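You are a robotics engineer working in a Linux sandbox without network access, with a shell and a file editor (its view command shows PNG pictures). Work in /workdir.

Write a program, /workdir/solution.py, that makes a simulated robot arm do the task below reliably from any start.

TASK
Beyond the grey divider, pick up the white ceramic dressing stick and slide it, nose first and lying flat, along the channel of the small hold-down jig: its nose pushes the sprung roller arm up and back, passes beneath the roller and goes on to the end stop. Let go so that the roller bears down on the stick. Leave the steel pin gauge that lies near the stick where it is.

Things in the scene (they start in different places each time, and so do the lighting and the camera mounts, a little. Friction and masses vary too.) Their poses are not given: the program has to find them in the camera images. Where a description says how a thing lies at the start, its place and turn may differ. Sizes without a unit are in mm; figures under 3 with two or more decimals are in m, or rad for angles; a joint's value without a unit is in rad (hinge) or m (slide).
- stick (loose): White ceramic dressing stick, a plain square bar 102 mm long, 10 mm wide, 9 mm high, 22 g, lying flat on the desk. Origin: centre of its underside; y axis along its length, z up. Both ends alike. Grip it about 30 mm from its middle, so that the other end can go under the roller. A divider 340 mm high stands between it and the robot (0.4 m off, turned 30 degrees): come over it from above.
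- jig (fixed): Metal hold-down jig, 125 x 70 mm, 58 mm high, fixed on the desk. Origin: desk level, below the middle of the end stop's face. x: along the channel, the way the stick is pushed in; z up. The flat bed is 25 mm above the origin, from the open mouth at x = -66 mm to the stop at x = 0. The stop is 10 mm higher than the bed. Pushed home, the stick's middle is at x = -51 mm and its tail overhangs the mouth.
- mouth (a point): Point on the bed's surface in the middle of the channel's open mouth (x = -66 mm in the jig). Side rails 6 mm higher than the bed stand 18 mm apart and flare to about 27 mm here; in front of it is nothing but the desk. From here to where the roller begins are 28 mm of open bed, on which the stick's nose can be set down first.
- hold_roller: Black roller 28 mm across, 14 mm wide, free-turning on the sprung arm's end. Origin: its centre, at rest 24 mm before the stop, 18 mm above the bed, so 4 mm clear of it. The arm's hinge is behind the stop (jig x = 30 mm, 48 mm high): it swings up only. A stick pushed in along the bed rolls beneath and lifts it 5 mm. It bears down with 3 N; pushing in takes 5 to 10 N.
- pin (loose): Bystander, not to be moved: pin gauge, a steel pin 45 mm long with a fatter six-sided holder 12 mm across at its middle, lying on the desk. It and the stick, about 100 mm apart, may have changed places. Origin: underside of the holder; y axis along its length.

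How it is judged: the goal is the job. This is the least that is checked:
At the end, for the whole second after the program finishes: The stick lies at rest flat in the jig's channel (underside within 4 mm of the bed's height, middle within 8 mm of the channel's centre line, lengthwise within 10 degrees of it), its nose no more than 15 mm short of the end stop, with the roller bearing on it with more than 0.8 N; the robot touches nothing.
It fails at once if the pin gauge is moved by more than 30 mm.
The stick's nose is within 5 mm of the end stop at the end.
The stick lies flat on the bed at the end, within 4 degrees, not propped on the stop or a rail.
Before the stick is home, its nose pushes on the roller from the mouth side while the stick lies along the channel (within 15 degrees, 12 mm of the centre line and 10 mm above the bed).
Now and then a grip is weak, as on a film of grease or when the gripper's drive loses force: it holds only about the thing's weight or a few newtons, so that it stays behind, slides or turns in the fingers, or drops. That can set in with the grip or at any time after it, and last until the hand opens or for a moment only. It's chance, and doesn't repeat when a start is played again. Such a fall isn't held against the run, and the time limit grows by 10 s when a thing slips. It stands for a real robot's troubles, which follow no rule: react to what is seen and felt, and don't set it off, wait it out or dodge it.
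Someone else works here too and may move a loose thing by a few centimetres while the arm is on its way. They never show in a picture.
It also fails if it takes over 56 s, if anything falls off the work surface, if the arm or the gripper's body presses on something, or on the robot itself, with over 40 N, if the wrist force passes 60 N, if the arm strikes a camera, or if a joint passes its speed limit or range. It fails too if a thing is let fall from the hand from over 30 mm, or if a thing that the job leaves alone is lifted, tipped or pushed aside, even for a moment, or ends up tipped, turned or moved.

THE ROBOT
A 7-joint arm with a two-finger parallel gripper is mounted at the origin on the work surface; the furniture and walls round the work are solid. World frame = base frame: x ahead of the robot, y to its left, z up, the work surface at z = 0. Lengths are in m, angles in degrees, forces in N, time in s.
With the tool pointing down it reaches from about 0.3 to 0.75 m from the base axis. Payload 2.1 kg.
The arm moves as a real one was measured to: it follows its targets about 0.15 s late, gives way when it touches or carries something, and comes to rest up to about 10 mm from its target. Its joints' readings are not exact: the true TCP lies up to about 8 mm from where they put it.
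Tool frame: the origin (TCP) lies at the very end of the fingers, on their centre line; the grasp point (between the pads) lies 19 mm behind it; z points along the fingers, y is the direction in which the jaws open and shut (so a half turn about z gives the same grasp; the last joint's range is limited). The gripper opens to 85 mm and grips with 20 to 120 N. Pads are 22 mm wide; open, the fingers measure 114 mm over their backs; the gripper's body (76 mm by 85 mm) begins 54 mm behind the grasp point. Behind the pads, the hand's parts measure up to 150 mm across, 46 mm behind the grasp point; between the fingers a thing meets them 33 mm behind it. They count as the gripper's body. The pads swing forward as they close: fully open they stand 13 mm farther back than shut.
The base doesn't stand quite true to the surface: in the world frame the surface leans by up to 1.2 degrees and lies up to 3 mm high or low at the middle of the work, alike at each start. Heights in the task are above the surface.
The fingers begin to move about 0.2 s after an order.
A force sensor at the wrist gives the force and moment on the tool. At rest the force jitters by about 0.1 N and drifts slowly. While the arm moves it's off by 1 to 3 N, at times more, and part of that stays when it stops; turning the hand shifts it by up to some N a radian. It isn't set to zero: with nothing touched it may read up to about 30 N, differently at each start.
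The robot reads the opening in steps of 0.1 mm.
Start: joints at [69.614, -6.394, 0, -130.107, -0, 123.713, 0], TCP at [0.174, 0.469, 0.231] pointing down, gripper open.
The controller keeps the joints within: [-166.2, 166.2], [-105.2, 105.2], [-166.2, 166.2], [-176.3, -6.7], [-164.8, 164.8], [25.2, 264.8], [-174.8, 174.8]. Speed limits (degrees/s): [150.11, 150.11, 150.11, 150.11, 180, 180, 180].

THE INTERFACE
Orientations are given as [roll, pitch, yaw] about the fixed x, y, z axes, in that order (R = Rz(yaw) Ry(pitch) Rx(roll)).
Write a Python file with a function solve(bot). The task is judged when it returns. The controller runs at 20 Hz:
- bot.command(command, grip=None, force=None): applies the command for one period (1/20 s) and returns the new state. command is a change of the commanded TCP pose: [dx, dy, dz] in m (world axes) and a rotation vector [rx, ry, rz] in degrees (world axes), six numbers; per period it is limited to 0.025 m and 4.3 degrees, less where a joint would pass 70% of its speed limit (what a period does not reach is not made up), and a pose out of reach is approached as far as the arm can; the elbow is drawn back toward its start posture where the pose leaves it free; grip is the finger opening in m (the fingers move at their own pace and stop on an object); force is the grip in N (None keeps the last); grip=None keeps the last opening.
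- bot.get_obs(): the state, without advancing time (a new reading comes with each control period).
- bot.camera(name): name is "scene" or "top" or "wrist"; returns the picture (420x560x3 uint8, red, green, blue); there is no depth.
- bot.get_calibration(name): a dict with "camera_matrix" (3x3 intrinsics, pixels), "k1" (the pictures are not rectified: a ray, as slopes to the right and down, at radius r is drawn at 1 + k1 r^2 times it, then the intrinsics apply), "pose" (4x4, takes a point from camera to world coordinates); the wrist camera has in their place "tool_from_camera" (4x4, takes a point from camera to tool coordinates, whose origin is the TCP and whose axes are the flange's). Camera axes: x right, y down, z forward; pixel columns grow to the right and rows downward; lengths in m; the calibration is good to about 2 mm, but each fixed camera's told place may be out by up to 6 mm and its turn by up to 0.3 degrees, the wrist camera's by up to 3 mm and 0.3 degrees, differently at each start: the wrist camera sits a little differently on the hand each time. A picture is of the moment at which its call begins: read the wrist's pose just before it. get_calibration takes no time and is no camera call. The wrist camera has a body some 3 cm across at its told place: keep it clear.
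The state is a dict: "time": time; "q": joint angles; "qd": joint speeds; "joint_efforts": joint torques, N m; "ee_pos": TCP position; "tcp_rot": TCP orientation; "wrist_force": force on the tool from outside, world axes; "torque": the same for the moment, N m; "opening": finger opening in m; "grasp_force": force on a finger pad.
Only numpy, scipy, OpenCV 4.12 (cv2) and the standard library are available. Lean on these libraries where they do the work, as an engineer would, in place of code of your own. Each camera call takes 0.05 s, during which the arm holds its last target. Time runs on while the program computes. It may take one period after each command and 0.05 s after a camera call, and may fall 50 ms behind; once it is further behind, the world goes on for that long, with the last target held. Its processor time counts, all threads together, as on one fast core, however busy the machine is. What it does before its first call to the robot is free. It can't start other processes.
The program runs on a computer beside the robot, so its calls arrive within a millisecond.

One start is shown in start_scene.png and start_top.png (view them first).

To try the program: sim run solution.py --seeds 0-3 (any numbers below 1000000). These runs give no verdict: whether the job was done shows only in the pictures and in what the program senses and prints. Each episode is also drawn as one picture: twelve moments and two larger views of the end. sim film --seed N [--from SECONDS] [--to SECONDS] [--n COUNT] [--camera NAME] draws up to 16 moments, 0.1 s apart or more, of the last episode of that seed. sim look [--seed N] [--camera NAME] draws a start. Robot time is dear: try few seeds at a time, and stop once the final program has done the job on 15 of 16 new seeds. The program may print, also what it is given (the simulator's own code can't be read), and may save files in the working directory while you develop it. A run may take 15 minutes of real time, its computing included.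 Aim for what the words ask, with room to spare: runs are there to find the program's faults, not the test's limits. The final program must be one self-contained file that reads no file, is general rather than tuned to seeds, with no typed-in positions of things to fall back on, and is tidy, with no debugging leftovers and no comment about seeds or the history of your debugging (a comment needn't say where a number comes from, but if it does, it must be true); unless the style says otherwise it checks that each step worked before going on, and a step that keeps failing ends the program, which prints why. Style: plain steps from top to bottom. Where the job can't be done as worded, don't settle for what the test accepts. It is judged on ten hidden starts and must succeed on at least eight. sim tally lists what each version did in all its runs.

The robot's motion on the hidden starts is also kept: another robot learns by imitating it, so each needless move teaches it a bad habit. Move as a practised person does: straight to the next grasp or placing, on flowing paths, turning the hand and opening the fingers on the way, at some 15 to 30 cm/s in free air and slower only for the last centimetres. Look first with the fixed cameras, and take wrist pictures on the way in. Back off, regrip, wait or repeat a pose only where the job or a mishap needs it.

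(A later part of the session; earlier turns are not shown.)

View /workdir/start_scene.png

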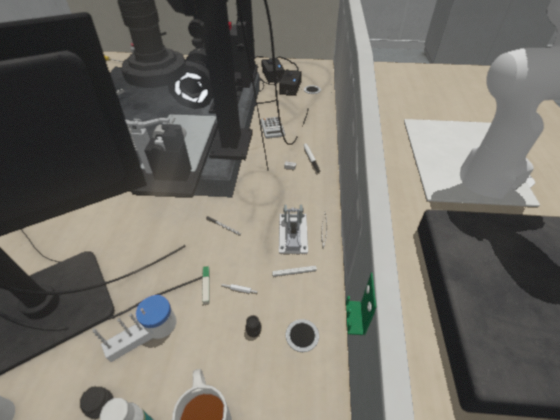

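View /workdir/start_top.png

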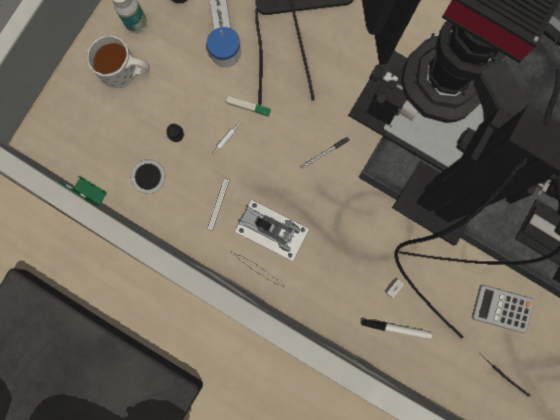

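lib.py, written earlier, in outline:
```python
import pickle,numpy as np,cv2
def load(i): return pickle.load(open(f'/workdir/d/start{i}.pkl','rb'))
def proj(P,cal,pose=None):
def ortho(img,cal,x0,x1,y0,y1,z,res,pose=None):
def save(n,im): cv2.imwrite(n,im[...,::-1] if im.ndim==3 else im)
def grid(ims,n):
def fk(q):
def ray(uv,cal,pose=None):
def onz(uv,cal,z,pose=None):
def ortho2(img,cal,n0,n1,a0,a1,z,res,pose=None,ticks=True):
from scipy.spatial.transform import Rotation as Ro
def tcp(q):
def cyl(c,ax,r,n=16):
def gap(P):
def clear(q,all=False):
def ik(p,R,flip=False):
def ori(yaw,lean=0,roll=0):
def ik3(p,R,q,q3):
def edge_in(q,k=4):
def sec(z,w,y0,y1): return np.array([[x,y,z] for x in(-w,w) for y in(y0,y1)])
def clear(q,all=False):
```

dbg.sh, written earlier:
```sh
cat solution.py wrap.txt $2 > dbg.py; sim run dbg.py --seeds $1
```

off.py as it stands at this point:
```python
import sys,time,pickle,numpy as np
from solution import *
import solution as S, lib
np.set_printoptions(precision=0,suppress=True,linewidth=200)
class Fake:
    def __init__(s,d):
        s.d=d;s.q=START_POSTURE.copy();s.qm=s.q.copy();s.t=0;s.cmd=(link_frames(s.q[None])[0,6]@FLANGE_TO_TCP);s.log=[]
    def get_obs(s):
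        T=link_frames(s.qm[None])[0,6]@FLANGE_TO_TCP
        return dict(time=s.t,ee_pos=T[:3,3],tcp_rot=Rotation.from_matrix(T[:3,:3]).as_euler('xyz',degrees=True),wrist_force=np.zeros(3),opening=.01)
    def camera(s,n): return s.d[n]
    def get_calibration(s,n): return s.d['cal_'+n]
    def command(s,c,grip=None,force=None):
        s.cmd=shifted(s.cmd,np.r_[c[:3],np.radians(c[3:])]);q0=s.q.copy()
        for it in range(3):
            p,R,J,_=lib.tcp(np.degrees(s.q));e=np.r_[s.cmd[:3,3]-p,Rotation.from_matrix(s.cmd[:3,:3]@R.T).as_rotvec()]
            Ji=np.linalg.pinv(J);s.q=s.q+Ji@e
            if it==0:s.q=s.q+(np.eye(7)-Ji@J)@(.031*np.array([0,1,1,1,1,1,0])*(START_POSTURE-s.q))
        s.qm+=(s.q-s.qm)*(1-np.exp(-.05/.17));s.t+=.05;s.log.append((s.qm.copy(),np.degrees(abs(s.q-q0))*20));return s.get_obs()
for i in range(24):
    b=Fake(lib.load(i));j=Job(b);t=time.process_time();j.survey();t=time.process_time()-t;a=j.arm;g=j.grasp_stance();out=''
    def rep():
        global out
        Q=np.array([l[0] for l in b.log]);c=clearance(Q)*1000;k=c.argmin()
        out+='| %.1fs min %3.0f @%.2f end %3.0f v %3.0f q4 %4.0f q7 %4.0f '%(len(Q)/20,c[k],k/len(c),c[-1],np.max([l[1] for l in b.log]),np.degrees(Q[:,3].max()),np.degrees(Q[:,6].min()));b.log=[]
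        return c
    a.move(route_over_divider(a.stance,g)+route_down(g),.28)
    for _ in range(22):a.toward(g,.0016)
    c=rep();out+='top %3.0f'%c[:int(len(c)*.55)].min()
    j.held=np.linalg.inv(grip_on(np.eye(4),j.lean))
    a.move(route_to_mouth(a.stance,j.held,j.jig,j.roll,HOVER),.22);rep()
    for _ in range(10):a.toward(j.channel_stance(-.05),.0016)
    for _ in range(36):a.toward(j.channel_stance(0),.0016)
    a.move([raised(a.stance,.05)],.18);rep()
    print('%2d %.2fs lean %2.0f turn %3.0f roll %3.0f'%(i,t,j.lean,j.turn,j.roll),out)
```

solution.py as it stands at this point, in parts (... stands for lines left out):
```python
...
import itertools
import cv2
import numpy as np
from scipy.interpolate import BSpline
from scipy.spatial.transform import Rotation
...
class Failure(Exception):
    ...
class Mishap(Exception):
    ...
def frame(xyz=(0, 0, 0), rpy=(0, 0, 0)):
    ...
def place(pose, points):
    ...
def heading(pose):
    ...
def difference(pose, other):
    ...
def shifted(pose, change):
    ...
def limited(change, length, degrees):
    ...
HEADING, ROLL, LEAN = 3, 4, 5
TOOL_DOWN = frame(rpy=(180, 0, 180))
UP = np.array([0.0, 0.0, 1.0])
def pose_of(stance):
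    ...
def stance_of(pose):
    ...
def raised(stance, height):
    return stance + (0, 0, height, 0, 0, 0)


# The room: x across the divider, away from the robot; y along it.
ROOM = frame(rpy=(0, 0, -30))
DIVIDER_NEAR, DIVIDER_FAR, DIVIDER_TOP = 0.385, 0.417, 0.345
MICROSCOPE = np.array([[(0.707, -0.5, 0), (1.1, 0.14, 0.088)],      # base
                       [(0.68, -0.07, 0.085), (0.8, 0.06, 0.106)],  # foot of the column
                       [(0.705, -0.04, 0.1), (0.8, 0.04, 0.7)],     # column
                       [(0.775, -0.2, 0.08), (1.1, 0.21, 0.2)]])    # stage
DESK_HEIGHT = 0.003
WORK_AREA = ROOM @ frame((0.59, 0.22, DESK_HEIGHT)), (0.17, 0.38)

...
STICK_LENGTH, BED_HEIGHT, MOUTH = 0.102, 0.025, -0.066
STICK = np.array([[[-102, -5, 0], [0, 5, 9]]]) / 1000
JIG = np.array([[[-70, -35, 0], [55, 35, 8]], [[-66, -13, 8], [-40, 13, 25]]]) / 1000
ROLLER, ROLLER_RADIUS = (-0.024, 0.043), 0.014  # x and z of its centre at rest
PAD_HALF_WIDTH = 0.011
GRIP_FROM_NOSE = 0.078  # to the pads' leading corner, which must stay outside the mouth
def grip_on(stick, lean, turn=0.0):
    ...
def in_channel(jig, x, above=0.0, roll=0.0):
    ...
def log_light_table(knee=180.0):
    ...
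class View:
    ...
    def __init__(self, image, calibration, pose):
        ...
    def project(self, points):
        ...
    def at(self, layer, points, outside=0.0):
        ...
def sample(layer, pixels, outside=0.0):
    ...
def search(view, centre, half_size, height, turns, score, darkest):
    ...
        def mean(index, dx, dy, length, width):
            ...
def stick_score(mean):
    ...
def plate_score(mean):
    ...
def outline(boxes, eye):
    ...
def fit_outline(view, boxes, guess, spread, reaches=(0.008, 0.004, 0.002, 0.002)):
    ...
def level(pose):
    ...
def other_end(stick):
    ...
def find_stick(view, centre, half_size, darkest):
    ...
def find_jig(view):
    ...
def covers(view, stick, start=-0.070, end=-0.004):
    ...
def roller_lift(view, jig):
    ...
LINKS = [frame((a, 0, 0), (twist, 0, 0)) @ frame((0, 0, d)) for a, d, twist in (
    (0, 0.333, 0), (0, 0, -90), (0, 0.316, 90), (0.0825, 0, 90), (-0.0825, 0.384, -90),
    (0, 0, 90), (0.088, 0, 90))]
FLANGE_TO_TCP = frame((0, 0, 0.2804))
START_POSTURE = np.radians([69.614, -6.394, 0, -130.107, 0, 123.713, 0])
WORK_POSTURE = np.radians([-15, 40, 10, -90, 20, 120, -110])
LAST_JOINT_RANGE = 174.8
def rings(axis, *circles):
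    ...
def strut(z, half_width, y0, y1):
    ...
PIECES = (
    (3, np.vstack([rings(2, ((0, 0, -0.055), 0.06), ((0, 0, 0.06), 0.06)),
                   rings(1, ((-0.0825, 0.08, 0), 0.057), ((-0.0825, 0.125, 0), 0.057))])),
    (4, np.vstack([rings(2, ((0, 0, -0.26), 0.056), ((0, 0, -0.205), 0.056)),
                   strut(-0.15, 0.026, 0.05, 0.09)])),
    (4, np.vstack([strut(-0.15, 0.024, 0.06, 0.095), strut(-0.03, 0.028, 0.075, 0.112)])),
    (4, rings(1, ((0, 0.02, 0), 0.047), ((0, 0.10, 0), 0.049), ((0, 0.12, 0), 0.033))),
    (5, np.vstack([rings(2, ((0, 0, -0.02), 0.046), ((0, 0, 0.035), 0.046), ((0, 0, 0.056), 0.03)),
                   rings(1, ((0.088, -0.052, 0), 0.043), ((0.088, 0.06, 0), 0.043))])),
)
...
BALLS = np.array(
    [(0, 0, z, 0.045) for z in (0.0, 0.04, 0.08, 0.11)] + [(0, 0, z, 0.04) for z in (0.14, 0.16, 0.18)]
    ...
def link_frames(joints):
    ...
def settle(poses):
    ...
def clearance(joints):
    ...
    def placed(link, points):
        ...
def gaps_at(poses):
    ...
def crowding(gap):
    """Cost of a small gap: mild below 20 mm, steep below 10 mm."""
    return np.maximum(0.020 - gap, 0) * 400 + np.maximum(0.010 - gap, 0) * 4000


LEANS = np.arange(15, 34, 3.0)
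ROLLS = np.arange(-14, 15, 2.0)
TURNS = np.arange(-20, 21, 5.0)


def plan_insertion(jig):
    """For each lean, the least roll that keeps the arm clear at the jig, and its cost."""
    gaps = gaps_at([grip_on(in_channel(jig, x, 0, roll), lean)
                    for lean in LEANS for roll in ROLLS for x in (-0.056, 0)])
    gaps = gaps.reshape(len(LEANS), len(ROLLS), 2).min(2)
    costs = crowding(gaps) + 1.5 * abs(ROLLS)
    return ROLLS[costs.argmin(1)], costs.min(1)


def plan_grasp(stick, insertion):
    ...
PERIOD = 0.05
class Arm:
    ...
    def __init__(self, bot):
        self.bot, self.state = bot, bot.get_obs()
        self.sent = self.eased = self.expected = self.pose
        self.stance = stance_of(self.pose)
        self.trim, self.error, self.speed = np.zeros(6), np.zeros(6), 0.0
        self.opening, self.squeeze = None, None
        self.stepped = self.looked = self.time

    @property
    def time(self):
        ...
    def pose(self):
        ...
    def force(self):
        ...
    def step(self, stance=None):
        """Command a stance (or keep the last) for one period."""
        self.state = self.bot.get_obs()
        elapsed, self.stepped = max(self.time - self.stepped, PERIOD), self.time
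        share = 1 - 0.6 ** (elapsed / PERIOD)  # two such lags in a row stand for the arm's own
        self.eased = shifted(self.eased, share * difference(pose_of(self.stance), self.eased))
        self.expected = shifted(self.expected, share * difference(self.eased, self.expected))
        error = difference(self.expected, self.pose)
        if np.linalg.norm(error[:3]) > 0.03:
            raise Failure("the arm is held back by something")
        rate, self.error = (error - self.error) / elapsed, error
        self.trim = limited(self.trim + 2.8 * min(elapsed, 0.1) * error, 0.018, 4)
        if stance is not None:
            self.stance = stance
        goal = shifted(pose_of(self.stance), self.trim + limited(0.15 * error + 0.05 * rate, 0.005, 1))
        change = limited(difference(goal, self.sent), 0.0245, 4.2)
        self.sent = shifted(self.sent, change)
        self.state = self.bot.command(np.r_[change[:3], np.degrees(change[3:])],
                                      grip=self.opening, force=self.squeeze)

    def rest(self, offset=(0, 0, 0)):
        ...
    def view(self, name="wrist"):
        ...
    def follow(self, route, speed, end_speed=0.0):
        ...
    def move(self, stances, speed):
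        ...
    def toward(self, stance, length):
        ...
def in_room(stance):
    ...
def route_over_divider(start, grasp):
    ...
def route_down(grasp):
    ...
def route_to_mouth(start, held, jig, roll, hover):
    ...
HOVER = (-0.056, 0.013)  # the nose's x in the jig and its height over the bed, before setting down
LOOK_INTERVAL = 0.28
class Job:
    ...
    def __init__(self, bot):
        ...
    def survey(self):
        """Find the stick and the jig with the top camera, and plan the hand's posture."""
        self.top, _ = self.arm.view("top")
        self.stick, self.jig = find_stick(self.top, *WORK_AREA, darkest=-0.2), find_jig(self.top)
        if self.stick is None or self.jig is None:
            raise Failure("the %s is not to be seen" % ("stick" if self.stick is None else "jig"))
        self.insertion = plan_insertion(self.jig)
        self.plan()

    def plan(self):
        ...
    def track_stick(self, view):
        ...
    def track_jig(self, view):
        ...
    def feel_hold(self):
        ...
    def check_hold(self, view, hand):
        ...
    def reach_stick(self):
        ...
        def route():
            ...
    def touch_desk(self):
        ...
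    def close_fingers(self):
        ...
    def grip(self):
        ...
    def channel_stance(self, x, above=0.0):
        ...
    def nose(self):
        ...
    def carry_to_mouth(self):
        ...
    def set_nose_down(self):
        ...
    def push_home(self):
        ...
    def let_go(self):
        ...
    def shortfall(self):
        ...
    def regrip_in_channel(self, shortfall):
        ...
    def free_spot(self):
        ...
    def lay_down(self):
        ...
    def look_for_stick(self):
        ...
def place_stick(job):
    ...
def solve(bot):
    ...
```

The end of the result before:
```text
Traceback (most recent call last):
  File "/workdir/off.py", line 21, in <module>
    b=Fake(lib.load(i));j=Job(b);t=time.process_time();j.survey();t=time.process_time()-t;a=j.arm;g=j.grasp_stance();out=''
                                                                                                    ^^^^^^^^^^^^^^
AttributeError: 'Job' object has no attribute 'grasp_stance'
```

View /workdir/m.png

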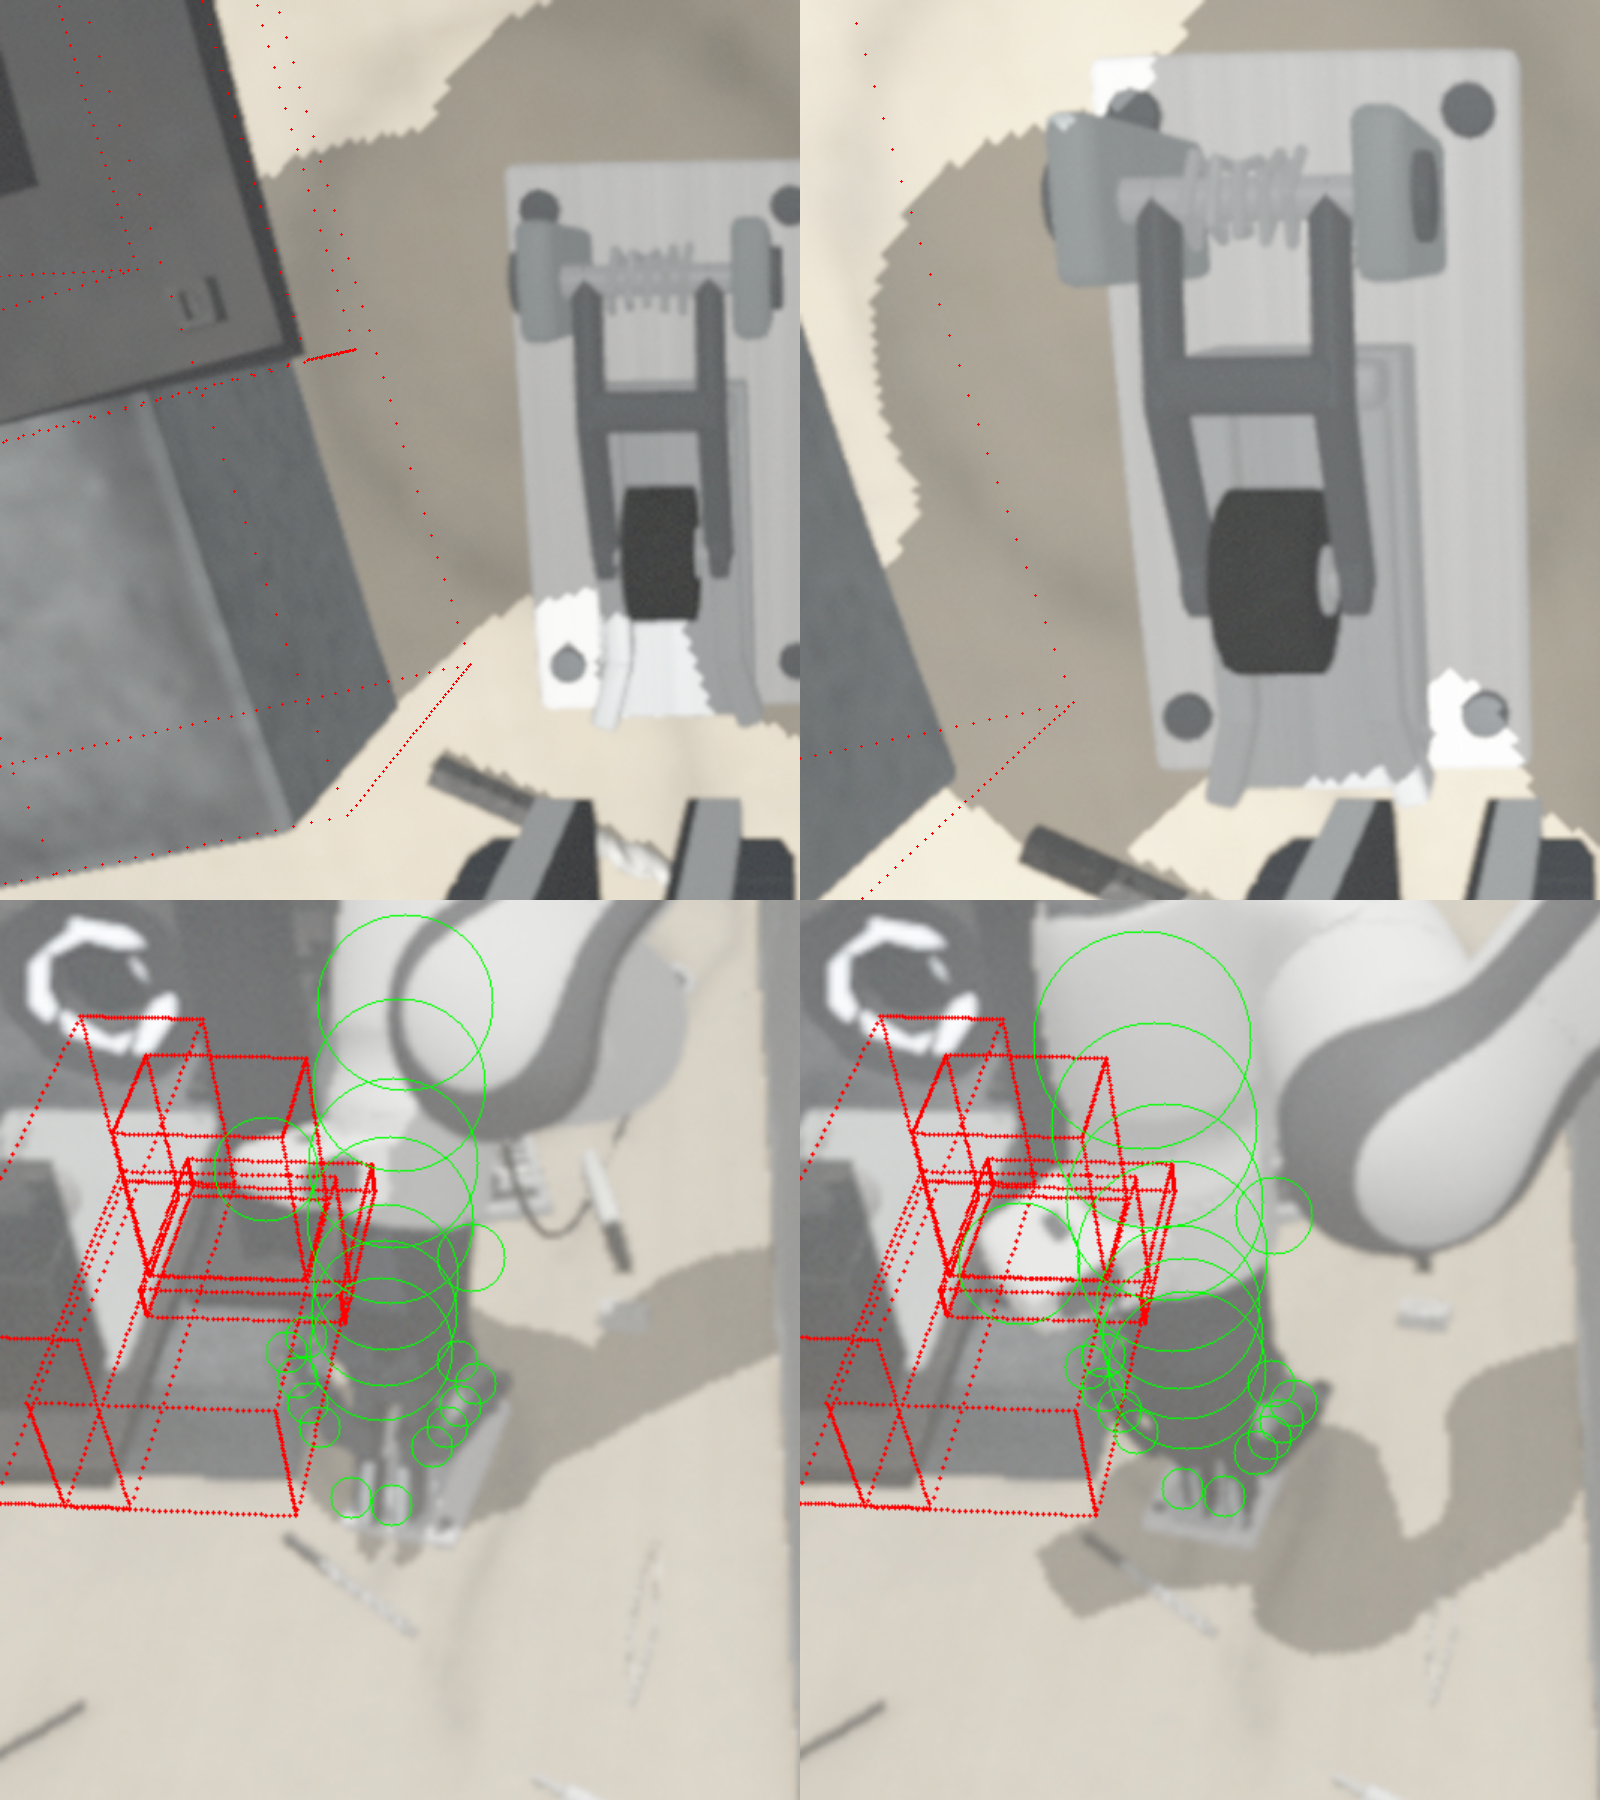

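```bash
cd /workdir; python3 - <<'E'
import pickle,lib
from solution import *
from scipy.optimize import least_squares
np.set_printoptions(precision=4,suppress=True)
log,pics=pickle.load(open('d/probe3.pkl','rb'))
def P(k): p=pics[k];return p['cal_wrist'],frame(p['obs']['ee_pos'],p['obs']['tcp_rot'])@p['cal_wrist']['tool_from_camera']
u=lambda x,y:((x-1)/3,(y-1)/3)
r=least_squares(lambda X:np.r_[lib.proj(X,*P(0))-u(398,705),lib.proj(X,*P(1))-u(155,778),lib.proj(X,*P(3))-(72,190)],[.65,-.2,0]);print('base bottom',in_room(r.x),r.fun)
for n,px in(('base top',(292,828)),('foot top',(285,345)),('foot bottom',(303,352)),('column',(38,185))):
    print(n,[in_room(lib.onz(u(*px),P(0)[0],z,P(0)[1])) for z in(.085,.095,.105,.115)])
D=lib.load(0);v=View(D['top'],D['cal_top'],D['cal_top']['pose']);J=find_jig(v);print(in_room(J[:3,3]))
c,T=P(0);print(in_room(fit_outline(View(pics[0]['wrist'],c,T),JIG,J,(.02,.02,.01,.01,.01,5),(.016,.008,.004,.002))[0][:3,3]))
E
```

```text
base bottom [0.7129 0.1379 0.0361] [ 1.1976  2.2341  0.1363 -1.4033 -0.9233 -0.1795]
base top [array([0.72  , 0.1414, 0.085 ]), array([0.7144, 0.1376, 0.095 ]), array([0.7087, 0.1338, 0.105 ]), array([0.7031, 0.13  , 0.115 ])]
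foot top [array([0.6916, 0.0564, 0.085 ]), array([0.6874, 0.0567, 0.095 ]), array([0.6831, 0.057 , 0.105 ]), array([0.6788, 0.0573, 0.115 ])]
foot bottom [array([0.6889, 0.0582, 0.085 ]), array([0.6848, 0.0585, 0.095 ]), array([0.6806, 0.0587, 0.105 ]), array([0.6765, 0.0589, 0.115 ])]
column [array([0.7258, 0.0204, 0.085 ]), array([0.7198, 0.0224, 0.095 ]), array([0.7139, 0.0244, 0.105 ]), array([0.708 , 0.0265, 0.115 ])]
[0.6377 0.0927 0.003 ]
[0.6399 0.0893 0.0063]
```

```bash
cd /workdir; python3 - <<'E'
s=open('solution.py').read()
s=s.replace("(0.707, -0.5, 0), (1.1, 0.14, 0.088)","(0.712, -0.5, 0), (1.1, 0.14, 0.096)").replace("(0.68, -0.07, 0.085), (0.8, 0.06, 0.106)","(0.68, -0.07, 0.094), (0.8, 0.06, 0.110)").replace("(0.705, -0.04, 0.1), (0.8, 0.04, 0.7)","(0.709, -0.04, 0.1), (0.8, 0.03, 0.7)")
open('solution.py','w').write(s)
E
sed -i 's/g=j.grasp_stance()/g=stance_of(grip_on(j.stick,j.lean,j.turn))/' off.py; OMP_NUM_THREADS=1 python3 off.py
```

```text
 0 0.50s lean 30 turn   0 roll   4 | 6.1s min   9 @0.96 end   9 v  61 q4  -68 q7 -153 top  48| 3.2s min   9 @0.00 end  41 v  31 q4  -68 q7 -151 | 3.4s min  10 @0.53 end  35 v  13 q4 -105 q7 -107 
 1 0.46s lean 27 turn   0 roll  -6 | 6.0s min  20 @0.99 end  20 v  53 q4  -73 q7 -136 top  47| 2.0s min  20 @0.00 end  22 v  42 q4  -73 q7 -135 | 3.4s min  22 @0.00 end  32 v  12 q4 -107 q7 -101 
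 2 0.44s lean 24 turn   0 roll  -8 | 6.0s min  27 @0.99 end  27 v  52 q4  -82 q7 -135 top  48| 2.4s min  13 @0.98 end  13 v  31 q4  -87 q7 -133 | 3.4s min  13 @0.01 end  15 v  13 q4 -119 q7 -106 
 3 0.42s lean 21 turn   0 roll  -8 | 6.0s min  23 @0.99 end  23 v  51 q4  -78 q7 -132 top  47| 2.4s min  24 @0.00 end  28 v  40 q4  -85 q7 -130 | 3.4s min  17 @0.69 end  17 v  13 q4 -111 q7  -86 
 4 0.43s lean 24 turn   0 roll   0 | 6.3s min  30 @0.98 end  30 v  52 q4  -71 q7 -140 top  45| 2.4s min  30 @0.00 end  31 v  44 q4  -71 q7 -138 | 3.4s min  26 @0.66 end  27 v  13 q4 -117 q7 -110 
 5 0.42s lean 24 turn -10 roll -10 | 6.0s min  11 @0.97 end  11 v  59 q4  -70 q7 -146 top  48| 2.7s min  11 @0.00 end  25 v  39 q4  -70 q7 -143 | 3.4s min  15 @0.71 end  16 v  13 q4 -110 q7  -89 
 6 0.43s lean 27 turn   0 roll  14 | 6.2s min  15 @0.99 end  15 v  73 q4 -103 q7 -172 top  47| 2.9s min  15 @0.00 end  33 v  32 q4 -106 q7 -168 | 3.4s min  -3 @0.60 end  19 v  14 q4 -115 q7 -132 
 7 0.43s lean 30 turn -15 roll   8 | 6.2s min  17 @0.94 end  18 v  70 q4  -84 q7 -169 top  48| 3.0s min  18 @0.00 end  33 v  33 q4  -84 q7 -166 | 3.4s min   8 @0.41 end  34 v  13 q4 -107 q7 -117 
 8 0.41s lean 27 turn   0 roll   0 | 6.0s min  25 @0.96 end  25 v  61 q4  -82 q7 -152 top  48| 2.5s min  23 @0.98 end  23 v  27 q4  -83 q7 -150 | 3.4s min  23 @0.00 end  29 v  13 q4 -116 q7 -117 
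 9 0.37s lean 30 turn -15 roll   0 | 6.2s min  24 @0.99 end  24 v  71 q4  -94 q7 -169 top  48| 2.6s min  24 @0.00 end  59 v  37 q4  -94 q7 -165 | 3.4s min  59 @0.00 end  65 v  12 q4 -105 q7 -112 
10 0.38s lean 33 turn   0 roll   0 | 6.2s min  20 @0.99 end  20 v  66 q4  -86 q7 -162 top  48| 2.9s min  20 @0.00 end  40 v  34 q4  -86 q7 -159 | 3.4s min  32 @0.99 end  32 v  14 q4 -105 q7 -105 
11 0.38s lean 30 turn  -5 roll   6 | 6.2s min  13 @0.96 end  13 v  63 q4  -66 q7 -160 top  48| 3.2s min  13 @0.00 end  32 v  34 q4  -66 q7 -158 | 3.4s min  13 @0.63 end  21 v  14 q4 -116 q7 -121 
12 0.36s lean 24 turn   0 roll   0 | 6.1s min  28 @0.96 end  28 v  61 q4  -83 q7 -154 top  47| 2.6s min  28 @0.00 end  47 v  41 q4  -83 q7 -151 | 3.4s min  42 @0.69 end  43 v  13 q4 -104 q7  -91 
13 0.42s lean 24 turn   0 roll   0 | 6.2s min  34 @0.99 end  34 v  62 q4  -81 q7 -157 top  47| 2.6s min  35 @0.00 end  64 v  41 q4  -81 q7 -155 | 3.4s min  57 @0.25 end  67 v  12 q4 -101 q7  -93 
14 0.36s lean 33 turn   0 roll  -8 | 6.2s min  47 @0.41 end  52 v  69 q4  -97 q7 -162 top  47| 2.2s min  18 @0.98 end  18 v  35 q4  -97 q7 -158 | 3.4s min  18 @0.00 end  26 v  13 q4 -119 q7 -124 
15 0.39s lean 24 turn   0 roll  -6 | 6.1s min  39 @0.98 end  39 v  59 q4  -82 q7 -151 top  47| 2.6s min  24 @0.98 end  24 v  31 q4  -82 q7 -148 | 3.4s min  21 @0.90 end  21 v  13 q4 -118 q7 -108 
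16 0.35s lean 24 turn  -5 roll   0 | 6.2s min  27 @0.95 end  27 v  68 q4  -84 q7 -169 top  47| 2.8s min  28 @0.00 end  46 v  42 q4  -84 q7 -166 | 3.4s min  41 @0.68 end  42 v  13 q4 -107 q7  -98 
17 0.38s lean 15 turn   0 roll   0 | 6.3s min  41 @0.99 end  41 v  60 q4  -85 q7 -157 top  46| 2.6s min  39 @0.98 end  39 v  51 q4  -89 q7 -154 | 3.4s min  17 @0.68 end  39 v  11 q4  -94 q7  -81 
18 0.32s lean 33 turn   0 roll   0 | 6.2s min  38 @0.94 end  38 v  72 q4 -102 q7 -167 top  47| 2.7s min  23 @0.98 end  23 v  30 q4 -103 q7 -163 | 3.4s min  13 @0.99 end  13 v  14 q4 -119 q7 -122 
Traceback (most recent call last):
  File "/workdir/off.py", line 21, in <module>
    b=Fake(lib.load(i));j=Job(b);t=time.process_time();j.survey();t=time.process_time()-t;a=j.arm;g=stance_of(grip_on(j.stick,j.lean,j.turn));out=''
                                                       ~~~~~~~~^^
  File "/workdir/solution.py", line 583, in survey
    self.plan()
    ~~~~~~~~~^^
  File "/workdir/solution.py", line 586, in plan
    self.stick, self.lean, self.turn, self.roll = plan_grasp(self.stick, self.insertion)
                                                  ~~~~~~~~~~^^^^^^^^^^^^^^^^^^^^^^^^^^^^
  File "/workdir/solution.py", line 425, in plan_grasp
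    raise Failure("the arm cannot reach the stick without pressing on the divider")
solution.Failure: the arm cannot reach the stick without pressing on the divider
```

```bash
cd /workdir; wc -l solution.py; python3 - <<'E'
import lib
from solution import *
np.set_printoptions(precision=1,suppress=True,linewidth=200)
R=[]
for i in range(24):
    d=lib.load(i);v=View(d['top'],d['cal_top'],d['cal_top']['pose']);xs=np.arange(.39,.445,.0005);r=[]
    for y in np.arange(0,.45,.05):
        g=np.mean([v.at(v.grey,place(ROOM,[(x,y+e,DESK_HEIGHT) for x in xs])) for e in np.arange(0,.05,.005)],0);r.append(xs[4:-4][np.argmax(g[:-8]-g[8:])])
    R.append(r);print(np.array(r)*1000)
print(np.mean(R,0)*1000,np.std(np.median(R,1))*1000)
E
```

```text
871 solution.py
[421.  419.5 420.  420.5 423.5 422.  420.5 420.5 421. ]
[412.5 410.5 410.5 411.5 413.5 412.  410.5 410.5 410.5]
[421.5 420.  420.  421.  423.  421.  419.5 419.5 419.5]
[412.  411.  411.  412.5 414.5 413.5 412.  412.5 413. ]
[417.5 416.  416.  417.5 420.  418.5 417.  417.  417. ]
[421.5 420.  420.  421.  423.5 422.  420.5 420.5 420.5]
[421.  419.5 419.5 420.5 422.  420.5 419.  418.5 418.5]
[421.  419.5 419.  420.  422.  420.5 418.5 418.5 418.5]
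[418.5 417.  417.  418.5 420.5 419.  417.5 417.5 418. ]
[423.5 422.  422.  423.  425.5 424.5 423.  422.5 423. ]
[418.  416.5 416.  417.5 419.5 418.5 416.5 416.5 416.5]
[412.5 411.5 411.  412.5 414.5 412.5 411.  411.  411. ]
[416.5 415.  415.  416.  418.5 417.5 416.  416.  416.5]
[421.5 420.  420.  421.  423.  422.  420.5 420.  420. ]
[415.  413.  413.  413.5 415.5 414.  412.  412.  412. ]
[412.5 411.5 411.  412.5 414.  413.  411.5 411.5 411.5]
[418.5 417.  417.  418.5 420.  418.5 417.  417.  417. ]
[417.  415.  415.  416.  418.  416.5 415.  414.5 415. ]
[418.5 416.5 416.5 417.  419.5 418.5 417.  416.5 416.5]
[420.5 419.5 419.  420.5 421.5 420.  418.5 418.5 418.5]
[420.  418.  418.  419.  421.5 420.  418.5 418.5 418.5]
[419.5 417.5 417.5 418.  420.5 419.  417.  417.  417. ]
[417.5 416.5 416.5 418.  419.5 418.  417.  417.  417. ]
[420.  419.  419.5 420.5 423.  421.5 420.5 420.5 421. ]
[418.2 416.7 416.7 417.8 419.9 418.5 416.9 416.8 417. ] 3.2903478370666086
```

```bash
cd /workdir; grep -n "^def \|^class \|^    def " solution.py | awk '{print $1,$2,$3}' | cut -c1-40 | column -c 200
```

```text
bash: column: command not found
```

```bash
cd /workdir; grep -n "^def \|^class \|^    def " solution.py | cut -c1-34 | paste - - - -
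```

```text
19:class Failure(Exception):	23:class Mishap(Exception):	29:def frame(xyz=(0, 0, 0), rpy=(0	36:def place(pose, points):
40:def heading(pose):	44:def difference(pose, other):	51:def shifted(pose, change):	58:def limited(change, length, deg
70:def pose_of(stance):	76:def stance_of(pose):	82:def raised(stance, height):	105:def grip_on(stick, lean, turn=
111:def in_channel(jig, x, above=0	119:def log_light_table(knee=180.0	126:class View:	130:    def __init__(self, image, 
138:    def project(self, points):	144:    def at(self, layer, points	148:def sample(layer, pixels, outs	153:def search(view, centre, half_
187:def stick_score(mean):	195:def plate_score(mean):	203:def outline(boxes, eye):	215:def fit_outline(view, boxes, g
255:def level(pose):	259:def other_end(stick):	263:def find_stick(view, centre, h	275:def find_jig(view):
285:def covers(view, stick, start=	291:def roller_lift(view, jig):	315:def rings(axis, *circles):	322:def strut(z, half_width, y0, y
346:def link_frames(joints):	355:def settle(poses):	373:def clearance(joints):	381:    def placed(link, points):
391:def gaps_at(poses):	396:def crowding(gap):	406:def plan_insertion(jig):	415:def plan_grasp(stick, insertio
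435:class Arm:	438:    def __init__(self, bot):	447:    def time(self):	451:    def pose(self):
455:    def force(self):	458:    def step(self, stance=None	478:    def rest(self, offset=(0, 	484:    def view(self, name="wrist
492:    def follow(self, route, sp	516:    def move(self, stances, sp	520:    def toward(self, stance, l	526:def in_room(stance):
530:def route_over_divider(start, 	542:def route_down(grasp):	546:def route_to_mouth(start, held	565:class Job:
569:    def __init__(self, bot):	576:    def survey(self):	585:    def plan(self):	588:    def track_stick(self, view
604:    def track_jig(self, view):	612:    def feel_hold(self):	616:    def check_hold(self, view,	627:    def reach_stick(self):
647:    def touch_desk(self):	664:    def close_fingers(self):	673:    def grip(self):	687:    def channel_stance(self, x
690:    def nose(self):	694:    def carry_to_mouth(self):	710:    def set_nose_down(self):	725:    def push_home(self):
745:    def let_go(self):	757:    def shortfall(self):	774:    def regrip_in_channel(self	784:    def free_spot(self):
797:    def lay_down(self):	814:    def look_for_stick(self):	836:def place_stick(job):	856:def solve(bot):
```

```bash
cd /workdir; python3 - <<'E'
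s=open('solution.py').read()
def rep(a,b):
    global s
    assert s.count(a)==1,(s.count(a),a); s=s.replace(a,b)
rep("TURNS = np.arange(-20, 21, 5.0)","TURNS = np.arange(-30, 31, 5.0)")
rep("costs = crowding(gaps) + 1.5 * abs(ROLLS)","costs = crowding(gaps) + 2 * abs(ROLLS) + 6 * (ROLLS != 0)")
rep('''def covers(view''','''def camera_offset(view):
    """How far the top camera is out across the divider, from where it sees the divider's foot."""
    xs = DIVIDER_FAR + np.arange(-0.02, 0.02, 0.0005)
    grey = np.mean([view.at(view.grey, place(ROOM, [(x, y, DESK_HEIGHT) for x in xs]))
                    for y in np.arange(0, 0.45, 0.02)], axis=0)
    return (xs[4:-4][np.argmax(grey[:-8] - grey[8:])] - DIVIDER_FAR) * ROOM[:3, 0]


def covers(view''')
rep('''        self.top, _ = self.arm.view("top")
''','''        self.top, _ = self.arm.view("top")
        self.top.pose = frame(-camera_offset(self.top)) @ self.top.pose
''')
rep('''        self.stepped = self.looked = self.time
''','''        self.stepped = self.looked = self.time
        self.idle_force = self.force
''')
rep('''            raise Failure("the arm is held back by something")
''','''            raise Failure("the arm is held back by something")
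        if np.linalg.norm(self.force - self.idle_force) > 30:
            raise Failure("the hand has run into something")
''')
rep("else 22):","else 18):")
open('solution.py','w').write(s)
E
OMP_NUM_THREADS=1 python3 off.py; bash dbg.sh 6; bash dbg.sh 0-3
```

```text
 0 0.43s lean 33 turn -15 roll   0 | 6.0s min  20 @0.99 end  20 v  57 q4  -75 q7 -143 top  48| 3.0s min  20 @0.00 end  33 v  31 q4  -75 q7 -141 | 3.4s min   7 @0.41 end  33 v  13 q4 -103 q7 -108 
 1 0.41s lean 27 turn  -5 roll  -4 | 6.0s min  20 @0.99 end  20 v  51 q4  -75 q7 -133 top  47| 2.0s min  19 @0.97 end  19 v  42 q4  -75 q7 -131 | 3.4s min  19 @0.00 end  29 v  13 q4 -107 q7 -102 
 2 0.44s lean 24 turn   0 roll -10 | 6.0s min  25 @0.99 end  25 v  52 q4  -82 q7 -135 top  47| 2.4s min  19 @0.98 end  19 v  29 q4  -88 q7 -133 | 3.4s min  19 @0.01 end  21 v  13 q4 -118 q7 -105 
 3 0.42s lean 21 turn   0 roll  -6 | 6.0s min  25 @0.99 end  25 v  51 q4  -77 q7 -132 top  47| 2.4s min  23 @0.98 end  23 v  39 q4  -84 q7 -130 | 3.4s min  12 @0.69 end  13 v  13 q4 -112 q7  -87 
 4 0.44s lean 24 turn   0 roll   0 | 6.3s min  30 @0.98 end  30 v  52 q4  -71 q7 -140 top  45| 2.4s min  30 @0.00 end  31 v  44 q4  -71 q7 -138 | 3.4s min  26 @0.66 end  27 v  13 q4 -117 q7 -110 
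 5 0.42s lean 27 turn -20 roll -12 | 6.0s min  20 @0.99 end  20 v  56 q4  -73 q7 -139 top  48| 2.5s min  20 @0.00 end  26 v  37 q4  -73 q7 -137 | 3.4s min  17 @0.93 end  17 v  13 q4 -111 q7  -92 
 6 0.42s lean 30 turn  -5 roll  14 | 6.2s min  27 @0.96 end  27 v  72 q4 -102 q7 -169 top  47| 2.8s min  27 @0.00 end  35 v  33 q4 -105 q7 -166 | 3.4s min  -1 @0.56 end  19 v  14 q4 -115 q7 -137 
 7 0.43s lean 33 turn -15 roll   8 | 6.2s min  22 @0.94 end  22 v  70 q4  -80 q7 -169 top  48| 3.0s min  23 @0.00 end  30 v  35 q4  -80 q7 -165 | 3.4s min   9 @0.38 end  35 v  13 q4 -107 q7 -122 
 8 0.43s lean 27 turn   0 roll   0 | 6.0s min  25 @0.96 end  25 v  61 q4  -83 q7 -152 top  48| 2.5s min  22 @0.98 end  22 v  27 q4  -83 q7 -150 | 3.4s min  22 @0.00 end  28 v  13 q4 -116 q7 -117 
 9 0.42s lean 30 turn -15 roll   0 | 6.2s min  20 @0.99 end  20 v  71 q4  -96 q7 -168 top  48| 2.6s min  20 @0.00 end  53 v  36 q4  -96 q7 -165 | 3.4s min  53 @0.00 end  59 v  13 q4 -107 q7 -113 
10 0.44s lean 33 turn   0 roll   0 | 6.2s min  20 @0.99 end  20 v  66 q4  -86 q7 -162 top  48| 2.9s min  20 @0.00 end  40 v  34 q4  -86 q7 -159 | 3.4s min  32 @0.99 end  32 v  14 q4 -105 q7 -105 
11 0.45s lean 27 turn  -5 roll   8 | 6.1s min  11 @0.96 end  11 v  63 q4  -70 q7 -160 top  48| 3.2s min  11 @0.00 end  29 v  31 q4  -70 q7 -158 | 3.4s min  13 @0.66 end  18 v  14 q4 -116 q7 -118 
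12 0.41s lean 24 turn   0 roll   0 | 6.1s min  29 @0.96 end  29 v  61 q4  -83 q7 -154 top  47| 2.6s min  29 @0.00 end  48 v  41 q4  -83 q7 -151 | 3.4s min  43 @0.18 end  44 v  13 q4 -104 q7  -91 
13 0.44s lean 24 turn   0 roll   0 | 6.2s min  33 @0.97 end  33 v  62 q4  -82 q7 -157 top  47| 2.6s min  33 @0.00 end  62 v  41 q4  -82 q7 -155 | 3.4s min  55 @0.19 end  63 v  12 q4 -101 q7  -94 
14 0.44s lean 33 turn   0 roll  -6 | 6.2s min  47 @0.41 end  52 v  69 q4  -96 q7 -162 top  47| 2.2s min  14 @0.98 end  14 v  33 q4  -96 q7 -158 | 3.4s min  14 @0.00 end  21 v  13 q4 -120 q7 -126 
15 0.45s lean 30 turn   0 roll  -2 | 6.2s min  21 @0.99 end  21 v  59 q4  -71 q7 -151 top  47| 2.6s min  12 @0.98 end  12 v  40 q4  -71 q7 -148 | 3.4s min   9 @0.99 end   9 v  14 q4 -121 q7 -119 
16 0.41s lean 24 turn  -5 roll   0 | 6.2s min  27 @0.95 end  27 v  68 q4  -84 q7 -169 top  47| 2.8s min  27 @0.00 end  45 v  42 q4  -84 q7 -166 | 3.4s min  41 @0.68 end  42 v  13 q4 -107 q7  -98 
17 0.39s lean 15 turn   0 roll   0 | 6.3s min  42 @0.99 end  42 v  60 q4  -85 q7 -157 top  46| 2.6s min  38 @0.98 end  38 v  51 q4  -89 q7 -154 | 3.4s min  17 @0.68 end  39 v  11 q4  -93 q7  -80 
18 0.43s lean 33 turn   0 roll   0 | 6.2s min  38 @0.94 end  38 v  72 q4 -102 q7 -167 top  47| 2.7s min  23 @0.98 end  23 v  30 q4 -103 q7 -163 | 3.4s min  12 @0.99 end  12 v  14 q4 -119 q7 -122 
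19 0.45s lean 15 turn -25 roll -12 | 6.3s min  33 @0.99 end  33 v  67 q4  -93 q7 -170 top  46| 2.6s min  12 @0.98 end  12 v  52 q4  -96 q7 -166 | 3.4s min  11 @0.63 end  13 v  13 q4 -121 q7  -97 
20 0.50s lean 24 turn   0 roll   0 | 6.2s min  39 @0.99 end  39 v  48 q4  -79 q7 -131 top  46| 2.2s min  39 @0.00 end  65 v  38 q4  -85 q7 -129 | 3.4s min  39 @0.68 end  57 v  13 q4 -104 q7  -93 
21 0.44s lean 33 turn -30 roll   0 | 6.1s min  19 @0.95 end  19 v  61 q4  -81 q7 -153 top  48| 3.0s min  19 @0.00 end  44 v  27 q4  -82 q7 -151 | 3.4s min  34 @0.99 end  34 v  14 q4 -112 q7 -115 
22 0.39s lean 30 turn -10 roll   0 | 6.2s min  24 @0.96 end  24 v  73 q4 -103 q7 -170 top  47| 2.6s min  24 @0.00 end  61 v  36 q4 -105 q7 -166 | 3.4s min  39 @0.68 end  50 v  12 q4 -107 q7 -114 
23 0.38s lean 27 turn -10 roll  -8 | 6.0s min  14 @0.99 end  14 v  56 q4  -70 q7 -137 top  48| 2.6s min  14 @0.00 end  22 v  33 q4  -70 q7 -135 | 3.4s min  13 @0.72 end  13 v  13 q4 -110 q7  -92 
seed 6: ran (39.53 s, 1.07 s of it while the program computed)
  peaks (forces smoothed over 0.04 s; joint_speed as a share of its limit): {'wrist_N': 15.7, 'joint_speed': 0.39}
  printed:
    d/run_18095753.pkl
    lift 1.0
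    At 10.6 s the stick did not go under the roller.
    lift 3.5
    lift 4.0
    The stick is 4 mm short of the stop; pushing again.
    lift 6.0
    lift 3.5
    The stick is 3 mm short of the stop; pushing again.
    At 27.3 s the fingers did not close on the stick.
    At 34.6 s the fingers did not reach the desk.
    Stopped: the stick is lost from sight.
    survey 0.0 plan 0.3 reach_stick 0.3 touch_desk 5.0 grip 5.8 carry_to_mouth 6.3 set_nose_down 8.8 push_home 9.4 lay_down 10.6 look_for_stick 12.8 plan 14.9 reach_stick 14.9 touch_desk 15.8 grip 16.6 carry_to_mouth 17.1 set_nose_down 18.4 push_home 18.9 let_go 20.9 regrip_in_channel 22.3 push_home 23.8 let_go 24.3 regrip_in_channel 25.8 look_for_stick 27.3 plan 30.6 reach_stick 30.6 touch_desk 33.1 look_for_stick 34.6 end 38.2
    lean 33.0 turn 25.0 roll 14.0 minclear -1 at 27.2
    jig [0.6408 0.0006 0.0019] -124
seed 6 drawn, picture: /workdir/pics/film_31_6.png
1 run
seed 0: ran (24.37 s, 0.28 s of it while the program computed)
  peaks (forces smoothed over 0.04 s; joint_speed as a share of its limit): {'wrist_N': 8.83, 'joint_speed': 0.38}
  printed:
    d/run_18198833.pkl
    lift -1.0
    At 10.5 s the stick did not go under the roller.
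    lift 4.8
    lift 4.0
    The stick is home, 1.5 mm from the stop by the wrist camera.
    survey 0.0 plan 0.3 reach_stick 0.3 touch_desk 4.8 grip 5.6 carry_to_mouth 6.1 set_nose_down 8.8 push_home 9.4 lay_down 10.6 look_for_stick 12.9 plan 14.8 reach_stick 14.9 touch_desk 15.9 grip 16.8 carry_to_mouth 17.2 set_nose_down 19.1 push_home 19.6 let_go 21.6 end 23.1
    lean 30.0 turn 0.0 roll 0.0 minclear 0 at 10.6
    jig [0.6374 0.0899 0.0051] -132
seed 1: ran (13.24 s, 0.24 s of it while the program computed)
  peaks (forces smoothed over 0.04 s; joint_speed as a share of its limit): {'wrist_N': 7.14, 'joint_speed': 0.35}
  printed:
    d/run_18199212.pkl
    lift 5.8
    lift 4.8
    The stick is home, 1.0 mm from the stop by the wrist camera.
    survey 0.0 plan 0.3 reach_stick 0.3 touch_desk 4.8 grip 5.6 carry_to_mouth 6.1 set_nose_down 7.8 push_home 8.9 let_go 10.5 end 11.9
    lean 27.0 turn -5.0 roll -4.0 minclear 16 at 8.0
    jig [0.5615 0.2423 0.0058] -110
seed 2: ran (14.11 s, 0.26 s of it while the program computed)
  peaks (forces smoothed over 0.04 s; joint_speed as a share of its limit): {'wrist_N': 9.8, 'joint_speed': 0.31}; upsets: ['stick was moved 19 mm at 3.7 s']
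  printed:
    d/run_18198548.pkl
    lift 6.8
    lift 4.8
    The stick is home, 1.4 mm from the stop by the wrist camera.
    survey 0.0 plan 0.3 reach_stick 0.3 touch_desk 4.8 grip 5.6 carry_to_mouth 6.1 set_nose_down 8.4 push_home 9.5 let_go 11.4 end 12.8
    lean 27.0 turn -20.0 roll -12.0 minclear 12 at 5.7
    jig [0.528  0.1842 0.0043] -130
seed 3: ran (17.99 s, 0.24 s of it while the program computed)
  peaks (forces smoothed over 0.04 s; joint_speed as a share of its limit): {'wrist_N': 9.07, 'joint_speed': 0.29}; upsets: ['stick was moved 25 mm at 3.2 s']
  printed:
    d/run_18198960.pkl
    At 6.4 s the stick slipped out of the fingers.
    lift 6.5
    lift 5.3
    The stick is home, 0.9 mm from the stop by the wrist camera.
    survey 0.0 plan 0.2 reach_stick 0.2 plan 3.4 touch_desk 4.7 grip 5.5 carry_to_mouth 6.0 look_for_stick 6.4 plan 7.8 reach_stick 7.9 touch_desk 8.8 grip 9.7 carry_to_mouth 10.1 set_nose_down 12.2 push_home 13.3 let_go 15.2 end 16.7
    lean 27.0 turn 0.0 roll -10.0 minclear 18 at 12.7
    jig [0.5319 0.0848 0.0029] -119
seed 0 drawn, picture: /workdir/pics/film_35_0.png
seed 1 drawn, picture: /workdir/pics/film_35_1.png
seed 2 drawn, picture: /workdir/pics/film_35_2.png
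seed 3 drawn, picture: /workdir/pics/film_35_3.png
4 run
```

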